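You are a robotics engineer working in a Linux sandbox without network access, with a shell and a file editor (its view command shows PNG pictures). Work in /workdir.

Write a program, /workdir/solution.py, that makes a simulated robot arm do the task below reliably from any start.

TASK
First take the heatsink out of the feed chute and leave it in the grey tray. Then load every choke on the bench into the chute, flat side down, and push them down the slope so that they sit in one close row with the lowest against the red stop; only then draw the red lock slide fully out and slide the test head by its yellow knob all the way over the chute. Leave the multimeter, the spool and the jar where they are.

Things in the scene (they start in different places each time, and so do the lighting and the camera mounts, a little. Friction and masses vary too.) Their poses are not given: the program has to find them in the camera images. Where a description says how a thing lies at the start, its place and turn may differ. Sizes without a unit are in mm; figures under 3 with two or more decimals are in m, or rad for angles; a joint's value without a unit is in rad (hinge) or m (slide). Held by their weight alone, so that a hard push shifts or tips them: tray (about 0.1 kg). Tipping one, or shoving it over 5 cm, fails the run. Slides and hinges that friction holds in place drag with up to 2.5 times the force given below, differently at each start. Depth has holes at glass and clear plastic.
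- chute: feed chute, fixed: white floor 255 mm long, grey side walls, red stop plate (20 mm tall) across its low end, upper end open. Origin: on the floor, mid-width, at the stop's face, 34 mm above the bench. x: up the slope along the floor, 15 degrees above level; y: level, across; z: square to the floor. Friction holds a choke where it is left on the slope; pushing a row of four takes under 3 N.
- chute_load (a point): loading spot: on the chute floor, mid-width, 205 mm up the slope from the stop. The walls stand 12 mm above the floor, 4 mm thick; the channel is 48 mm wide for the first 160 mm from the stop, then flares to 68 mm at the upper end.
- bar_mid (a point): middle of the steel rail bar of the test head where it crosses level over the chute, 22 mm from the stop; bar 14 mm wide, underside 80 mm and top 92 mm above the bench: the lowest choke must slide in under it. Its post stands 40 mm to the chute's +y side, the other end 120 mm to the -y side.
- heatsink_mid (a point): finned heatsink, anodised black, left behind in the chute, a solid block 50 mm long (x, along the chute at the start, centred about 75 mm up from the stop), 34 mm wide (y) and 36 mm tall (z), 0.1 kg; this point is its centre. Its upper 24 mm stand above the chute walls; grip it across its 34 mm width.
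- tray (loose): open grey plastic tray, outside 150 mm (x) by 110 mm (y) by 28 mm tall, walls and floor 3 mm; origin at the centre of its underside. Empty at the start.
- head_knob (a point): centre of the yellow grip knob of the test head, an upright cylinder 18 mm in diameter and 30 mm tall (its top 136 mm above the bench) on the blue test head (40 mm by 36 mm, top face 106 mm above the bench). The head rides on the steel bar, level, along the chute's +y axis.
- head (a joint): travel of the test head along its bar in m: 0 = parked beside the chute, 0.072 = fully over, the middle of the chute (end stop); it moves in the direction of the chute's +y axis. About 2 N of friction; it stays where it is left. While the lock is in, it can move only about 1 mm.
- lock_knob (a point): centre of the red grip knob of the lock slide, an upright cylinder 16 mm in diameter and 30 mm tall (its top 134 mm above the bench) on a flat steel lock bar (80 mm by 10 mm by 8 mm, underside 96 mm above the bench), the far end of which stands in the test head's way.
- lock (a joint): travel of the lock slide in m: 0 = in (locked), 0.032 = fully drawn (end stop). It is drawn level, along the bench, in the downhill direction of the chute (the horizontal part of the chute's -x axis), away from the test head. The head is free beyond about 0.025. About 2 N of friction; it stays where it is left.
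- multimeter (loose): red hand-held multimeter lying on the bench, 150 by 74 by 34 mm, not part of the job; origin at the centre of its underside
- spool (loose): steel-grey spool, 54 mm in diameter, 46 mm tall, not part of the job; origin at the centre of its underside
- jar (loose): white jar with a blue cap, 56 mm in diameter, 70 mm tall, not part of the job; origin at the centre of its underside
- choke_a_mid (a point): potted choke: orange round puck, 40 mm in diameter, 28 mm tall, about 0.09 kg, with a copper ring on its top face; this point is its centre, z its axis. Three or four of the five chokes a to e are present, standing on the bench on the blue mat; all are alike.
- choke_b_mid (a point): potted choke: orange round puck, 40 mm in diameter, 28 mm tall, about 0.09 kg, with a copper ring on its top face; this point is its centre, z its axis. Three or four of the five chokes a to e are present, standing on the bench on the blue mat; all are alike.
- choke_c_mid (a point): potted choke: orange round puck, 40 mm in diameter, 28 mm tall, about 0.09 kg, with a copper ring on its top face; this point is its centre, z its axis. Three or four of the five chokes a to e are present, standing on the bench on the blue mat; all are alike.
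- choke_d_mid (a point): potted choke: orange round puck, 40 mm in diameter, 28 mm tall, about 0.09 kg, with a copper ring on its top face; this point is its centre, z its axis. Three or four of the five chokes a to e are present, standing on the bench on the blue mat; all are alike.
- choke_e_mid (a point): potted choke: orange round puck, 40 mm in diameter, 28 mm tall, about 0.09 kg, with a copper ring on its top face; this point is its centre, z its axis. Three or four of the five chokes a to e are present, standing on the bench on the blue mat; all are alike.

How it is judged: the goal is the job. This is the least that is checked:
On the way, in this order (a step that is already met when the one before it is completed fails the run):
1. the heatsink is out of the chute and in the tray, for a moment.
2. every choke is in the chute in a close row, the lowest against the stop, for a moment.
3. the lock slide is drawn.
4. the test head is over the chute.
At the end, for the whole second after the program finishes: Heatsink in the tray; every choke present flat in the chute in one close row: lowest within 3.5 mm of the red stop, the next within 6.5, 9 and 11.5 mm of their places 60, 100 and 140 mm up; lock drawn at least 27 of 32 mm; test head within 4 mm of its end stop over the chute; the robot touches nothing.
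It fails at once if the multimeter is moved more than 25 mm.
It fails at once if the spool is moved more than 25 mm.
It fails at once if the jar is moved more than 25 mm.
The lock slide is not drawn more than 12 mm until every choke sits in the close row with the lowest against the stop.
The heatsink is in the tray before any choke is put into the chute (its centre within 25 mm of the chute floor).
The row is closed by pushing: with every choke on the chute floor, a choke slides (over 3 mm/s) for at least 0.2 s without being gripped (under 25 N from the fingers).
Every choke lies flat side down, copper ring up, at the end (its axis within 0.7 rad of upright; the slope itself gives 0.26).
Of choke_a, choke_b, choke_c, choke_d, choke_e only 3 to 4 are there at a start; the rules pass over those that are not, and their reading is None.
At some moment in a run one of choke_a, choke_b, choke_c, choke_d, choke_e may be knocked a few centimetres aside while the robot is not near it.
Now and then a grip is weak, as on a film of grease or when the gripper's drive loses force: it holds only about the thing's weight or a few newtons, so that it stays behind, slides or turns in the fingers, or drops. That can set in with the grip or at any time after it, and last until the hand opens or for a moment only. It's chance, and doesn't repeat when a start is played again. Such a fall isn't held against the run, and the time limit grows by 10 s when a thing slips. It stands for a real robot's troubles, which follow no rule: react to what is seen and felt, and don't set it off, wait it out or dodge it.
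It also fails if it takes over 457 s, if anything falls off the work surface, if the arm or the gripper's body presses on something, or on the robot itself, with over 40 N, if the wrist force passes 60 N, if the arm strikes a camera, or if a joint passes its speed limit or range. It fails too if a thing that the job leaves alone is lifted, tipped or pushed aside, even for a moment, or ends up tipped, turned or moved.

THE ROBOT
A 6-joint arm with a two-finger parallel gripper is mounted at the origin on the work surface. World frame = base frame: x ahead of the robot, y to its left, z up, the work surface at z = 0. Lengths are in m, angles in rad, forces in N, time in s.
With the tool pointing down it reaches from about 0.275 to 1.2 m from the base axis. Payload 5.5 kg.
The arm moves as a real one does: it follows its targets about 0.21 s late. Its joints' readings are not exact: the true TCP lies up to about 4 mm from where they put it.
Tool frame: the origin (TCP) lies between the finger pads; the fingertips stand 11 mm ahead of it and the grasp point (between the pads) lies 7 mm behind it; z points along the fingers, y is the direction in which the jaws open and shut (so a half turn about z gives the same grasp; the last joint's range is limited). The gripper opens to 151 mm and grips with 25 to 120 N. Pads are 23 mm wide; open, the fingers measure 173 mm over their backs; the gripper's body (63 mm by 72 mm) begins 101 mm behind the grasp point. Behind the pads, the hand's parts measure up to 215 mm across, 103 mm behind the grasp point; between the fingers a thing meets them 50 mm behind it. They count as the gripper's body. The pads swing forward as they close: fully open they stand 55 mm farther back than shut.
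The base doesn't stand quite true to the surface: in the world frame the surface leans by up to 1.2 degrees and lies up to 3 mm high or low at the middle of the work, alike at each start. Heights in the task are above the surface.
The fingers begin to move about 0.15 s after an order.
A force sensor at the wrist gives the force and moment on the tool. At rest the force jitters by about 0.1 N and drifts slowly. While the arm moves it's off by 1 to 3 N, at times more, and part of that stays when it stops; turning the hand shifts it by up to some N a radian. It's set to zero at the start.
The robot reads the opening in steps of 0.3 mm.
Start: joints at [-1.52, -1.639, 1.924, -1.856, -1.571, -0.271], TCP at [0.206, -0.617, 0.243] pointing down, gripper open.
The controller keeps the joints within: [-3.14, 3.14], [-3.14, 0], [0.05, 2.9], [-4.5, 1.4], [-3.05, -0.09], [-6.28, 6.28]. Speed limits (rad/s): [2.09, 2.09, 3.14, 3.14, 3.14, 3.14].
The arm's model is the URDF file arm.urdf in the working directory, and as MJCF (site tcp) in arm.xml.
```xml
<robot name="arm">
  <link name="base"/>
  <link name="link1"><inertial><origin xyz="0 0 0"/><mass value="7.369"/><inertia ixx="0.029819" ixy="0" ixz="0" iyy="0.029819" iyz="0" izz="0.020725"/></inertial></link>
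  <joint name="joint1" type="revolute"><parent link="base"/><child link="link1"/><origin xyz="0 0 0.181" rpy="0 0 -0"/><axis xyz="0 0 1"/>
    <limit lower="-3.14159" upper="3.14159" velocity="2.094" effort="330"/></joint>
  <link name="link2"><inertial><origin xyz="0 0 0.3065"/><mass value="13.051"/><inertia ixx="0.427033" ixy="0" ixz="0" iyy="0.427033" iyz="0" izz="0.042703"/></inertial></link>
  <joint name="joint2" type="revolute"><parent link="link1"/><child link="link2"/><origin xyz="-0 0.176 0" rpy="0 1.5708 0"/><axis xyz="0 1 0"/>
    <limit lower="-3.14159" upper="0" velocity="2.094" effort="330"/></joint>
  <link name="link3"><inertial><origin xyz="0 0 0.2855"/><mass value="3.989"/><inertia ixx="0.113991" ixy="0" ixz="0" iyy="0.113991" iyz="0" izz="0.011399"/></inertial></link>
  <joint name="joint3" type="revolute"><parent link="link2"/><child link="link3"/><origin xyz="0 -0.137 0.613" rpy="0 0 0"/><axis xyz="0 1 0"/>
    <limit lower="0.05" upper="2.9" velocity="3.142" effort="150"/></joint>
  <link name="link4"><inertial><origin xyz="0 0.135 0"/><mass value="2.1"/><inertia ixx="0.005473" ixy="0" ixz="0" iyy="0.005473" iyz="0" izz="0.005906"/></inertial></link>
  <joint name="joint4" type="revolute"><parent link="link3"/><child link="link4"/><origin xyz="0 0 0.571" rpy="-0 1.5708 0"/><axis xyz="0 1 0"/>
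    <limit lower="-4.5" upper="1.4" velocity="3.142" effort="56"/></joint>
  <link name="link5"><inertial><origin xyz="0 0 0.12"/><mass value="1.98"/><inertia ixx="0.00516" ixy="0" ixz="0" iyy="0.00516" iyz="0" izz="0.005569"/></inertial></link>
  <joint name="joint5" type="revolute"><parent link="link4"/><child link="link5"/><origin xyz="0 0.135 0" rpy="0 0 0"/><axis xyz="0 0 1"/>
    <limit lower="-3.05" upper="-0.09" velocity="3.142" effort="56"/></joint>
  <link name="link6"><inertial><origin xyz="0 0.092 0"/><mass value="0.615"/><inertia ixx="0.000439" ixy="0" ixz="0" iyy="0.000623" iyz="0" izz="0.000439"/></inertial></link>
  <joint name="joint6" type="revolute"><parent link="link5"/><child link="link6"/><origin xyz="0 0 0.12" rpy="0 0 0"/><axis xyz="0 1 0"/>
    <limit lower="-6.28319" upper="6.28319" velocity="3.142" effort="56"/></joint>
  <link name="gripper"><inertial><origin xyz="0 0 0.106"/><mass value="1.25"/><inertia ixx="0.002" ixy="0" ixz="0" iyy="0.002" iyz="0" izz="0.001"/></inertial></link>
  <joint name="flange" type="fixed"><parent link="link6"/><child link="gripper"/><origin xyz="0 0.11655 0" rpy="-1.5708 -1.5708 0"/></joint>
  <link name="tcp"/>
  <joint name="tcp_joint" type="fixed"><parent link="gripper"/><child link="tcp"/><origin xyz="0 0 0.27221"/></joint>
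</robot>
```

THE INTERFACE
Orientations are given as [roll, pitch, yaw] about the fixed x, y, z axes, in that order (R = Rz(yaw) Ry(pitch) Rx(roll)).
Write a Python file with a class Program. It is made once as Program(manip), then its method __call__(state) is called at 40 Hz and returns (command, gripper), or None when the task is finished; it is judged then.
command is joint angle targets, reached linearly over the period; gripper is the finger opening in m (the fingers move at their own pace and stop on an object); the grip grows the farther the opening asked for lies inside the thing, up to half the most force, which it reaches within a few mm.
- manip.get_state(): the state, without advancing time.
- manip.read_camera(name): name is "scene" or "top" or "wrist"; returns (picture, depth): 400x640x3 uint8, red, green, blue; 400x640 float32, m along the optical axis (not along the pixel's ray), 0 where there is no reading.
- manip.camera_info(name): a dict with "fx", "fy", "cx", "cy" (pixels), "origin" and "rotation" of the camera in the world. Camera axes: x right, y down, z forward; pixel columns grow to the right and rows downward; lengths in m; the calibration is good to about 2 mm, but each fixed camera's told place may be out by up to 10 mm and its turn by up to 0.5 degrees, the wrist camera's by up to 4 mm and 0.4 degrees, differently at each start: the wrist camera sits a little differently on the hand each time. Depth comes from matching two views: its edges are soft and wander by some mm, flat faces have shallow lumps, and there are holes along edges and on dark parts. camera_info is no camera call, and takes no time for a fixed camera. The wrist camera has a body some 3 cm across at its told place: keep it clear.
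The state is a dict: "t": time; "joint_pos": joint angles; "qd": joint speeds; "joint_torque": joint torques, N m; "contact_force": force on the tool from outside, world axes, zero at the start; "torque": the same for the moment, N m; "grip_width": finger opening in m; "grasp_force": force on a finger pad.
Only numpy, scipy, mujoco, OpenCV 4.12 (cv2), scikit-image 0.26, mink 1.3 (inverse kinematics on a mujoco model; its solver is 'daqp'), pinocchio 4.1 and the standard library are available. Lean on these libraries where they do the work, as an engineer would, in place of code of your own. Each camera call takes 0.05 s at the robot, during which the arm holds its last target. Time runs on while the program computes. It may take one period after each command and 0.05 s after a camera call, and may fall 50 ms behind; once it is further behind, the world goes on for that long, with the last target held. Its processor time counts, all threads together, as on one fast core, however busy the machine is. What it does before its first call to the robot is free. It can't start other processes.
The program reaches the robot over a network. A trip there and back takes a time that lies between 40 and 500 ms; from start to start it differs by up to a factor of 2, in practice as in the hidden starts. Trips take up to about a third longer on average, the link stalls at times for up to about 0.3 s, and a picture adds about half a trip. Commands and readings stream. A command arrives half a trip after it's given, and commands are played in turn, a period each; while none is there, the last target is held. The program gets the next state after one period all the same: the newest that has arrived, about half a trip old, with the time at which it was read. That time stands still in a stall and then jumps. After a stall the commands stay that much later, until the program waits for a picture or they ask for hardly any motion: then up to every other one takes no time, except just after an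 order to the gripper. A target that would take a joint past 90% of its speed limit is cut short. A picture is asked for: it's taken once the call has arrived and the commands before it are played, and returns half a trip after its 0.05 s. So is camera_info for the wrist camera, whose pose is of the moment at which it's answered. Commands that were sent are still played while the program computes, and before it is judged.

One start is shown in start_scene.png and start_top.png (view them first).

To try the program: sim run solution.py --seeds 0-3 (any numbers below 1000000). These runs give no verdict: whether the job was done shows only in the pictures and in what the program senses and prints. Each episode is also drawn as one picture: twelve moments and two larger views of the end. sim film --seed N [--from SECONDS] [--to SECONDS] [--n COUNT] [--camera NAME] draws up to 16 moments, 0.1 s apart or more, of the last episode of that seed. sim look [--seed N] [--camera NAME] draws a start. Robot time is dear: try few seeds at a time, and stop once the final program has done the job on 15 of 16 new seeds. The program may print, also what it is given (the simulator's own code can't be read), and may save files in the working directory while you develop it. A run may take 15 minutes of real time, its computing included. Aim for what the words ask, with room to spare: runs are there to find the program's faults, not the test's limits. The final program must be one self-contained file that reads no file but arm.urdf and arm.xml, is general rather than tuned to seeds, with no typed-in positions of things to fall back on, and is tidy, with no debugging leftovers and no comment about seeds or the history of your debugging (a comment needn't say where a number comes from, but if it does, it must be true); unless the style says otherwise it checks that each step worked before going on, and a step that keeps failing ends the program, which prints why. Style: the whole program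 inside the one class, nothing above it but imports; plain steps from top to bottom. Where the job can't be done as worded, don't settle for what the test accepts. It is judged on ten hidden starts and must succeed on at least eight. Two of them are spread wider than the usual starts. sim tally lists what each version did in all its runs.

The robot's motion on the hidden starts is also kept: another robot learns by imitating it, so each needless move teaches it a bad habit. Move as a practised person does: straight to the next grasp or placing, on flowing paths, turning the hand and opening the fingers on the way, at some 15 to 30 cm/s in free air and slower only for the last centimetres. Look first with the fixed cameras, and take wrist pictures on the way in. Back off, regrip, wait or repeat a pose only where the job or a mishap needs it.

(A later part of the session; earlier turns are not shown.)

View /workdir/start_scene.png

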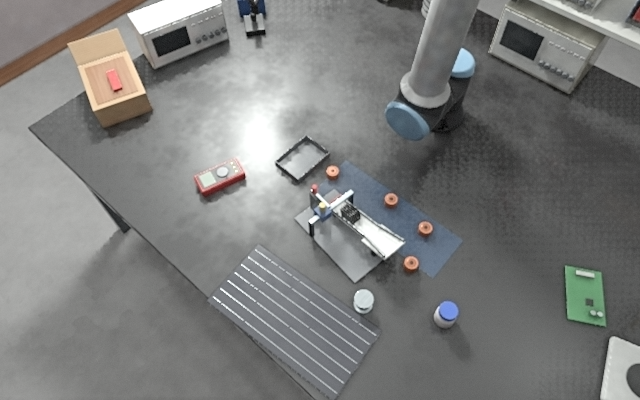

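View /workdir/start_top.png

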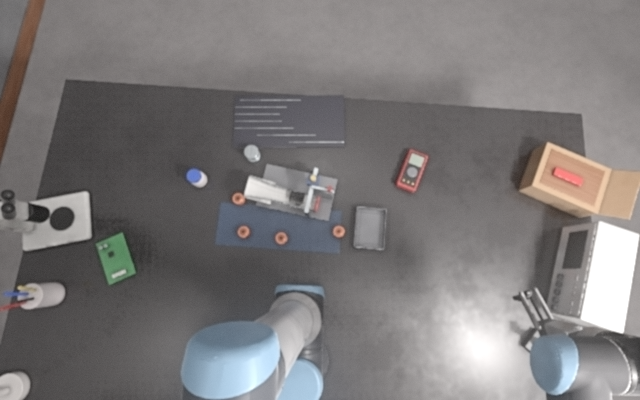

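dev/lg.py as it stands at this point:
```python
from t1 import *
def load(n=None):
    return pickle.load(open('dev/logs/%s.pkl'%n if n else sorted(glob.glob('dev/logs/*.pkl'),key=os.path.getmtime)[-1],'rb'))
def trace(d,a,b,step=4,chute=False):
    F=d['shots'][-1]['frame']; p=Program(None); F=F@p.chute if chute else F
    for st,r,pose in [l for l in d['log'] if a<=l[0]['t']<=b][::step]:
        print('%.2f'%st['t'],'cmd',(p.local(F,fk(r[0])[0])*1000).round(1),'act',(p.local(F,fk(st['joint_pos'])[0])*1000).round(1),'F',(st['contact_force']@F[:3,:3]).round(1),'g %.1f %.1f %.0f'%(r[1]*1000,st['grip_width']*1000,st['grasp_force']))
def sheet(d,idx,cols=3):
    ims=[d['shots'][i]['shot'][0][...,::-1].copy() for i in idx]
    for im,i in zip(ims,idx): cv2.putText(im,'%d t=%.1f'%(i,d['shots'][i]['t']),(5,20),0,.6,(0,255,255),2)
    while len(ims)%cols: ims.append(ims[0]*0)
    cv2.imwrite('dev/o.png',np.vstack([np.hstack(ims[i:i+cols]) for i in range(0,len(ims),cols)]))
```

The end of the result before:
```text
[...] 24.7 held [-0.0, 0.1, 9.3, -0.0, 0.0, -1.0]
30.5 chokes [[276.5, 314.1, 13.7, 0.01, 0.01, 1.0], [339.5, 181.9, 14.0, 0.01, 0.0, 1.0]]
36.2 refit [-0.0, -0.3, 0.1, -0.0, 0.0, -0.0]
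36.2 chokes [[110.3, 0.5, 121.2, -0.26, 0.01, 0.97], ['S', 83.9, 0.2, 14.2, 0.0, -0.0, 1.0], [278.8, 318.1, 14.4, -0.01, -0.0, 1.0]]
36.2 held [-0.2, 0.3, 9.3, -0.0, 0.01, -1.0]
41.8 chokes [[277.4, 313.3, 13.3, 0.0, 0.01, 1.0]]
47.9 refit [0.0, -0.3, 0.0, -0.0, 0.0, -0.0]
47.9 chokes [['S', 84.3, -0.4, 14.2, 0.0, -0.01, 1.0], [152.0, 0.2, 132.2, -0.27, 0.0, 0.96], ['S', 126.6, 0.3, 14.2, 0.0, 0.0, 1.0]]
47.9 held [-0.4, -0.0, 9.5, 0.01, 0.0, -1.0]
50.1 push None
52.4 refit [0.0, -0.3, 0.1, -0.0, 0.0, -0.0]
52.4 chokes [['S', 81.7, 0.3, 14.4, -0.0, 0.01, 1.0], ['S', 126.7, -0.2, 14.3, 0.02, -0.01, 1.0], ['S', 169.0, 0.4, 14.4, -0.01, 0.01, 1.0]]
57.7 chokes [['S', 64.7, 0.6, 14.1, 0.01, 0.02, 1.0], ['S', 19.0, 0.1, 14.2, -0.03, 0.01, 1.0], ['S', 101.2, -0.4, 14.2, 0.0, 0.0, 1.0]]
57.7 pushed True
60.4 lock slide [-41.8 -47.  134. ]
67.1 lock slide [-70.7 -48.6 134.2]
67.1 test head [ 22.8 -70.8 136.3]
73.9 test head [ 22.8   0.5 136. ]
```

```bash
cd /workdir/dev; grep "pick\|set_down" logs/2238070.txt; python -c "
from lg import *
d=load(2238070); trace(d,29.8,32.6,3); print(); trace(d,34.8,36.3,3,True)
for n,a in ((2238076,63.5),(2238070,62.6),(2237870,58.5)):
    d=load(n); print(); trace(d,a,a+1.8,6)
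d=load(2236437); p=Program(None); p.lens=d['attrs']['lens']
for s in d['shots']:
    L=p.lens[s['name']]; P=p.view(s['name'],s['shot'],p.matrix(L['origin'],Rot.from_euler('xyz',L['rotation']))).points; P=P[p.in_work_area(P)]
    flat = P[abs(P[:, 2]) < 0.025][::20]
    print(six(p.fit(flat, lambda p: p[:, 2], np.eye(4), (2, 3, 4), 0.003)[0]))
    f=p.fit_fixture
    def g(*a):
        r=f(*a); print(six(a[1]),six(r[0]),r[1]); return r
    p.fit_fixture=g
    try: p.find_fixture(P)
    except p.Stop: pass
    p.fit_fixture=f
"
```

```text
9.1 pick [ 0.068 -0.     0.082  0.003  0.   ] (np.float64(0.034), np.float64(0.056)) True 0.0329 23.4
14.8 set_down [-0.242  0.078  0.033  0.003 -0.262] True
20.6 pick [0.022 0.139 0.022 0.    0.   ] (0.04, 0.06) True 0.0382 26.7
25.8 set_down [ 0.075 -0.     0.08   0.     0.256] True
30.8 pick [0.177 0.132 0.023 0.    0.   ] (0.04, 0.06) True 0.0389 16.0
35.8 set_down [0.116 0.    0.095 0.    0.267] True
44.0 pick [0.365 0.156 0.022 0.    0.   ] (0.04, 0.06) True 0.0382 28.4
49.4 set_down [0.163 0.    0.109 0.    0.262] True
61.6 pick [-0.042 -0.047  0.125  0.     0.   ] (0.016, 0.038) True 0.0142 22.5
68.2 pick [ 0.022 -0.071  0.127  0.     0.   ] (0.018, 0.038) True 0.0164 18.7
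29.82 cmd [177.5 132.8  22.5] act [177.6 132.5  50.1] F [-0.2  0.6 -0.4] g 60.0 60.0 0
29.89 cmd [177.5 132.8  22.5] act [177.5 132.6  42.8] F [-0.1 -0.1 -0.3] g 60.0 60.0 0
29.94 cmd [177.5 132.8  22.5] act [177.5 132.7  38.6] F [-0.   0.4 -0.2] g 60.0 60.0 0
30.04 cmd [177.5 132.8  22.5] act [177.5 132.8  31.9] F [-0.2  0.3  0. ] g 42.9 60.0 0
30.12 cmd [177.5 132.8  22.5] act [177.5 132.8  28.2] F [-0.2  0.7 -0.1] g 39.4 60.0 0
30.19 cmd [177.5 132.8  22.5] act [177.5 132.8  25.7] F [-0.1  0.7 -0.4] g 36.0 60.0 0
30.26 cmd [177.5 132.8  22.5] act [177.5 132.8  24.2] F [-0.1  0.5 -0.1] g 36.0 60.0 0
30.33 cmd [177.5 132.8  22.5] act [177.5 132.8  23.3] F [-0.2  0.6  0.1] g 36.0 60.0 0
30.41 cmd [177.5 132.8  22.5] act [177.5 132.8  22.9] F [0.1 0.3 0.1] g 36.0 60.0 0
30.48 cmd [177.5 132.8  22.5] act [177.5 132.8  22.7] F [0.1 0.2 0.2] g 36.0 60.0 0
30.57 cmd [177.5 132.8  22.5] act [177.5 132.8  22.6] F [0.  0.3 0.1] g 36.0 60.0 0
30.62 cmd [177.5 132.8  22.5] act [177.5 132.8  22.5] F [0.  0.3 0.2] g 36.0 60.0 0
30.71 cmd [177.5 132.8  22.5] act [177.5 132.8  22.5] F [0.1 0.3 0.1] g 36.0 49.6 0
30.78 cmd [177.5 132.8  22.5] act [177.5 132.7  22.5] F [ 0.   3.3 10.5] g 36.0 39.2 12
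30.86 cmd [177.5 132.8  22.7] act [177.5 132.6  22.8] F [ 0.3 12.  22.7] g 36.0 37.3 43
30.93 cmd [177.5 132.8  24.1] act [177.5 132.6  22.9] F [ 0.1 10.2 19.5] g 36.0 37.3 43
31.01 cmd [177.5 132.7  28.2] act [177.5 132.6  22.9] F [ 0.1 10.2 19.3] g 36.0 37.3 43
31.07 cmd [177.5 132.6  36.2] act [177.5 132.6  22.9] F [ 0.1 10.1 19.2] g 36.0 37.3 43
31.15 cmd [177.3 132.2  48.5] act [177.5 132.6  22.9] F [ 0.2 10.1 19.3] g 36.0 37.3 43
31.23 cmd [176.4 130.4  63.9] act [177.5 132.6  22.9] F [ 0.2 -3.2  3.2] g 36.0 37.3 42
31.31 cmd [173.8 125.5  80.1] act [177.5 132.5  22.7] F [-0.3 -0.4  0.1] g 36.0 37.6 37
31.38 cmd [169.1 116.8  95.3] act [177.5 132.8  22.5] F [-0.5  0.1 -0.1] g 36.0 39.5 8
31.46 cmd [162.9 105.3 109.2] act [177.5 132.8  22.6] F [-0.3  0.2 -0.3] g 36.0 39.5 6
31.54 cmd [156.   92.7 121.9] act [177.5 132.9  23.1] F [-0.3  0.1 -0.8] g 36.0 39.5 6
31.61 cmd [148.7  79.1 131.8] act [177.5 132.9  24.8] F [-0.3  0.4 -1.2] g 36.0 39.5 6
31.68 cmd [140.5  64.  137.5] act [177.5 132.9  28.8] F [-0.4  0.7 -2.4] g 36.0 37.3 38
31.76 cmd [131.6  47.6 139.2] act [177.4 132.8  35.9] F [-0.2  0.6 -1.7] g 36.0 37.0 39
31.84 cmd [122.4  30.9 138.2] act [177.  131.8  47.8] F [-0.   1.1 -1.3] g 36.0 37.0 39
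31.91 cmd [114.3  16.4 135.5] act [176.  129.5  59.6] F [ 0.5  1.1 -1.2] g 36.0 37.0 39
31.98 cmd [108.6   6.4 132.3] act [173.6 124.7  73.9] F [ 0.7  1.8 -1.2] g 36.0 37.0 39
32.06 cmd [106.    1.8 130. ] act [169.8 117.1  88.3] F [ 0.3  1.3 -0.9] g 36.0 37.0 39
32.14 cmd [105.3   0.6 129.2] act [164.  106.1 103.6] F [ 0.2  0.8 -1.2] g 36.0 37.0 39
32.18 cmd [105.3   0.6 129.2] act [160.7  99.9 110.7] F [-0.1  1.1 -0.2] g 36.0 37.0 39
32.29 cmd [105.3   0.6 129.2] act [151.3  82.2 125.4] F [0.  1.1 0.5] g 36.0 37.0 39
32.35 cmd [105.3   0.6 129.2] act [145.5  71.5 130.7] F [0.2 1.9 0.8] g 36.0 37.0 39
32.43 cmd [105.3   0.6 129.2] act [136.5  54.8 135.1] F [ 0.5  1.1 -0.9] g 36.0 37.0 39
32.50 cmd [105.3   0.6 129.2] act [129.   41.1 136.2] F [-0.8  0.4 -0.1] g 36.0 37.0 39
32.59 cmd [105.3   0.6 129.2] act [119.5  24.3 135.1] F [-1.7 -0.9 -1.3] g 36.0 37.0 39

34.81 cmd [127.5   0.5  28.9] act [127.3   0.5  48. ] F [-1.   0.6 -1. ] g 36.0 37.0 39
34.87 cmd [127.5   0.5  28.9] act [127.3   0.5  45.4] F [-1.2  0.4 -1.4] g 36.0 37.0 39
34.96 cmd [127.5   0.5  28.9] act [127.4   0.5  41.6] F [-1.2  0.6 -0.6] g 36.0 37.0 39
35.02 cmd [127.5   0.5  28.9] act [127.4   0.5  39. ] F [-1.5  0.8 -0.8] g 36.0 37.0 39
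35.11 cmd [127.5   0.5  28.9] act [127.4   0.5  35.8] F [-0.9  0.5 -0.8] g 56.0 37.0 39
35.18 cmd [127.5   0.5  28.9] act [127.4   0.5  33.3] F [-1.2  0.7 -1. ] g 56.0 37.0 39
35.25 cmd [127.5   0.5  28.9] act [127.4   0.6  31.5] F [-1.2  0.6 -1.2] g 56.0 37.0 39
35.33 cmd [127.5   0.5  28.9] act [127.5   0.6  30.3] F [-1.   0.3 -1. ] g 56.0 37.0 39
35.40 cmd [127.5   0.5  28.9] act [127.5   0.6  29.5] F [-0.9  0.7 -1.1] g 56.0 37.0 39
35.48 cmd [127.5   0.5  28.9] act [127.5   0.6  29.1] F [-1.   0.6 -0.7] g 56.0 37.0 39
35.55 cmd [127.5   0.5  28.9] act [127.5   0.5  29. ] F [-1.   0.7 -0.9] g 56.0 37.0 39
35.62 cmd [127.5   0.5  28.9] act [127.5   0.5  28.9] F [-1.   0.7 -0.9] g 56.0 37.0 39
35.70 cmd [127.5   0.5  28.9] act [127.4   0.5  28.9] F [-1.   0.7 -0.8] g 56.0 37.0 39
35.77 cmd [127.5   0.5  28.9] act [127.5   0.5  28.9] F [-0.8  0.8 -0.1] g 56.0 42.0 0
35.83 cmd [127.5   0.5  29.4] act [127.5   0.5  28.9] F [-0.6  0.8 -0. ] g 56.0 51.5 0
35.92 cmd [127.4   0.4  31.5] act [127.5   0.5  28.9] F [-0.7  0.8 -0.1] g 56.0 55.9 0
35.99 cmd [127.5   0.5  36.6] act [127.5   0.5  28.9] F [-0.7  0.7 -0. ] g 56.0 55.9 0
36.08 cmd [129.3   1.3  44.1] act [127.5   0.5  28.9] F [-0.7  0.7 -0. ] g 56.0 55.9 0
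36.15 cmd [135.2   4.4  51.3] act [127.5   0.5  28.9] F [-0.7  0.7 -0.1] g 56.0 55.9 0
36.23 cmd [146.4  10.7  55.2] act [127.5   0.5  28.9] F [-0.7  0.7 -0.1] g 56.0 55.9 0
36.29 cmd [161.5  19.6  55.4] act [127.5   0.5  28.9] F [-0.6  0.8 -0.1] g 60.0 55.9 0

63.51 cmd [-73.  -47.  124.6] act [-54.2 -47.2 125. ] F [3.2 3.6 7.2] g 12.0 13.0 36
63.67 cmd [-73.  -47.  124.6] act [-63.4 -47.2 125. ] F [3.2 4.  7.5] g 12.0 13.0 36
63.81 cmd [-73.  -47.  124.6] act [-68.9 -47.1 124.9] F [2.8 3.8 7.1] g 12.0 13.0 36
63.95 cmd [-73.  -47.  124.6] act [-71.3 -47.1 124.9] F [9.8 3.5 8.6] g 38.0 13.0 36
64.12 cmd [-73.  -47.  124.6] act [-71.5 -47.1 124.9] F [16.1  3.6  9.6] g 38.0 13.0 37
64.25 cmd [-73.  -47.  124.6] act [-71.6 -47.1 124.9] F [17.1  3.4  9.9] g 38.0 13.0 37
64.41 cmd [-73.  -47.  124.6] act [-71.6 -47.1 124.9] F [17.4  3.3  9.9] g 38.0 13.0 37
64.57 cmd [-73.  -47.  124.7] act [-72.5 -46.9 124.6] F [ 0.7  0.2 -0.1] g 38.0 22.1 0
64.72 cmd [-73.  -47.  128.6] act [-73.  -47.  124.6] F [ 1.   0.5 -0.1] g 38.0 37.9 0
64.86 cmd [-71.4 -47.5 144.2] act [-73.  -47.  124.6] F [ 1.   0.5 -0.1] g 38.0 37.9 0
65.01 cmd [-54.  -51.8 160.6] act [-73.  -47.  124.6] F [ 1.   0.4 -0.1] g 38.0 37.9 0
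65.14 cmd [-18.7 -60.3 164.9] act [-73.  -47.  124.6] F [ 1.   0.4 -0.1] g 38.0 37.9 0
65.30 cmd [ 15.7 -68.4 164.1] act [-73.  -46.9 125.3] F [ 1.1  0.5 -0.4] g 38.0 37.9 0

62.60 cmd [-73.  -47.2 124.6] act [-49.  -47.3 124.9] F [4.4 4.2 8.4] g 12.0 13.0 36
62.73 cmd [-73.  -47.2 124.6] act [-56.6 -47.3 124.9] F [3.7 4.7 8.3] g 12.0 13.0 36
62.90 cmd [-73.  -47.2 124.6] act [-65.6 -47.3 124.9] F [4.  4.6 8.7] g 12.0 13.0 36
63.05 cmd [-73.  -47.2 124.6] act [-70.1 -47.3 124.9] F [3.7 4.6 8.6] g 38.0 13.0 36
63.20 cmd [-73.  -47.2 124.6] act [-71.7 -47.3 124.9] F [ 9.9  4.9 11.3] g 38.0 13.0 36
63.35 cmd [-73.  -47.2 124.6] act [-71.8 -47.2 124.8] F [13.   5.2 12.3] g 38.0 13.0 37
63.51 cmd [-73.  -47.2 124.6] act [-71.9 -47.3 124.8] F [13.7  5.1 12.6] g 38.0 13.0 37
63.65 cmd [-73.  -47.2 124.6] act [-71.9 -47.3 124.8] F [13.8  5.2 12.6] g 38.0 13.0 37
63.80 cmd [-73.  -47.2 125.5] act [-72.9 -47.2 124.6] F [-0.3  0.3  0.5] g 38.0 31.3 0
63.94 cmd [-73.  -47.3 134.9] act [-73.  -47.2 124.6] F [-0.2  0.4  0.3] g 38.0 37.9 0
64.09 cmd [-66.5 -48.9 154.6] act [-73.  -47.2 124.6] F [-0.2  0.4  0.3] g 38.0 37.9 0
64.25 cmd [-39.2 -55.5 166.9] act [-73.  -47.2 124.6] F [-0.1  0.3  0.2] g 38.0 37.9 0
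64.40 cmd [ -2.1 -64.3 168.5] act [-73.  -47.2 124.8] F [-0.2  0.5  0.2] g 38.0 37.9 0

58.50 cmd [-72.9 -47.8 124.6] act [-49.6 -48.1 125. ] F [3.7 1.  5.7] g 12.0 13.0 36
58.66 cmd [-73.  -47.8 124.6] act [-59.  -48.1 125. ] F [3.3 1.6 5.8] g 12.0 13.0 36
58.82 cmd [-73.  -47.8 124.6] act [-66.9 -48.1 125. ] F [3.8 1.  5.3] g 12.0 13.0 36
58.95 cmd [-73.  -47.8 124.6] act [-70.5 -48.1 125. ] F [3.2 0.7 5.6] g 38.0 13.0 36
59.09 cmd [-73.  -47.8 124.6] act [-71.5 -48.1 125. ] F [11.5  0.7  7.8] g 38.0 13.0 36
59.26 cmd [-73.  -47.8 124.6] act [-71.7 -48.1 125. ] F [14.4  0.6  8.3] g 38.0 13.0 36
59.42 cmd [-73.  -47.8 124.6] act [-71.7 -48.1 124.9] F [14.8  0.7  8.3] g 38.0 13.0 36
59.56 cmd [-73.  -47.8 124.8] act [-72.6 -47.8 124.6] F [-0.4 -0.1 -0. ] g 38.0 23.4 0
59.72 cmd [-73.  -47.9 130.3] act [-73.  -47.8 124.6] F [ 0.2 -0.4  0.2] g 38.0 37.9 0
59.87 cmd [-70.6 -48.6 147.9] act [-73.  -47.8 124.6] F [ 0.1 -0.3  0.2] g 38.0 37.9 0
60.01 cmd [-50.5 -53.3 163.7] act [-73.  -47.8 124.6] F [ 0.1 -0.3  0.2] g 38.0 37.9 0
60.16 cmd [-14.4 -61.7 167. ] act [-73.  -47.7 125.2] F [ 0.3 -0.3 -0.3] g 38.0 37.9 0
[-0.   0.   7.  -0.3 -0.1  0. ]
[ 584.8 -116.1    8.3   -0.2    0.3   70. ] [ 583.7 -112.6    8.3   -0.4    0.4   70.1] 0.9435406698564593
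[ 583.7 -112.6    8.3   -0.4    0.4   70.1] [ 583.2 -112.6    8.1   -0.3    0.4   70. ] 0.8237547892720306
[ -0.   -0.  -13.6  -0.    0.    0. ]
[ 535.5 -139.5  -14.     0.     0.    65. ] [ 555.5 -122.6   -9.4    3.5   -2.1   72.7] 0.7251732101616628
[ 555.5 -122.6   -9.4    3.5   -2.1   72.7] [ 559.1 -112.6   -3.9    5.8   -1.7   73.4] 0.46709470304975925
```

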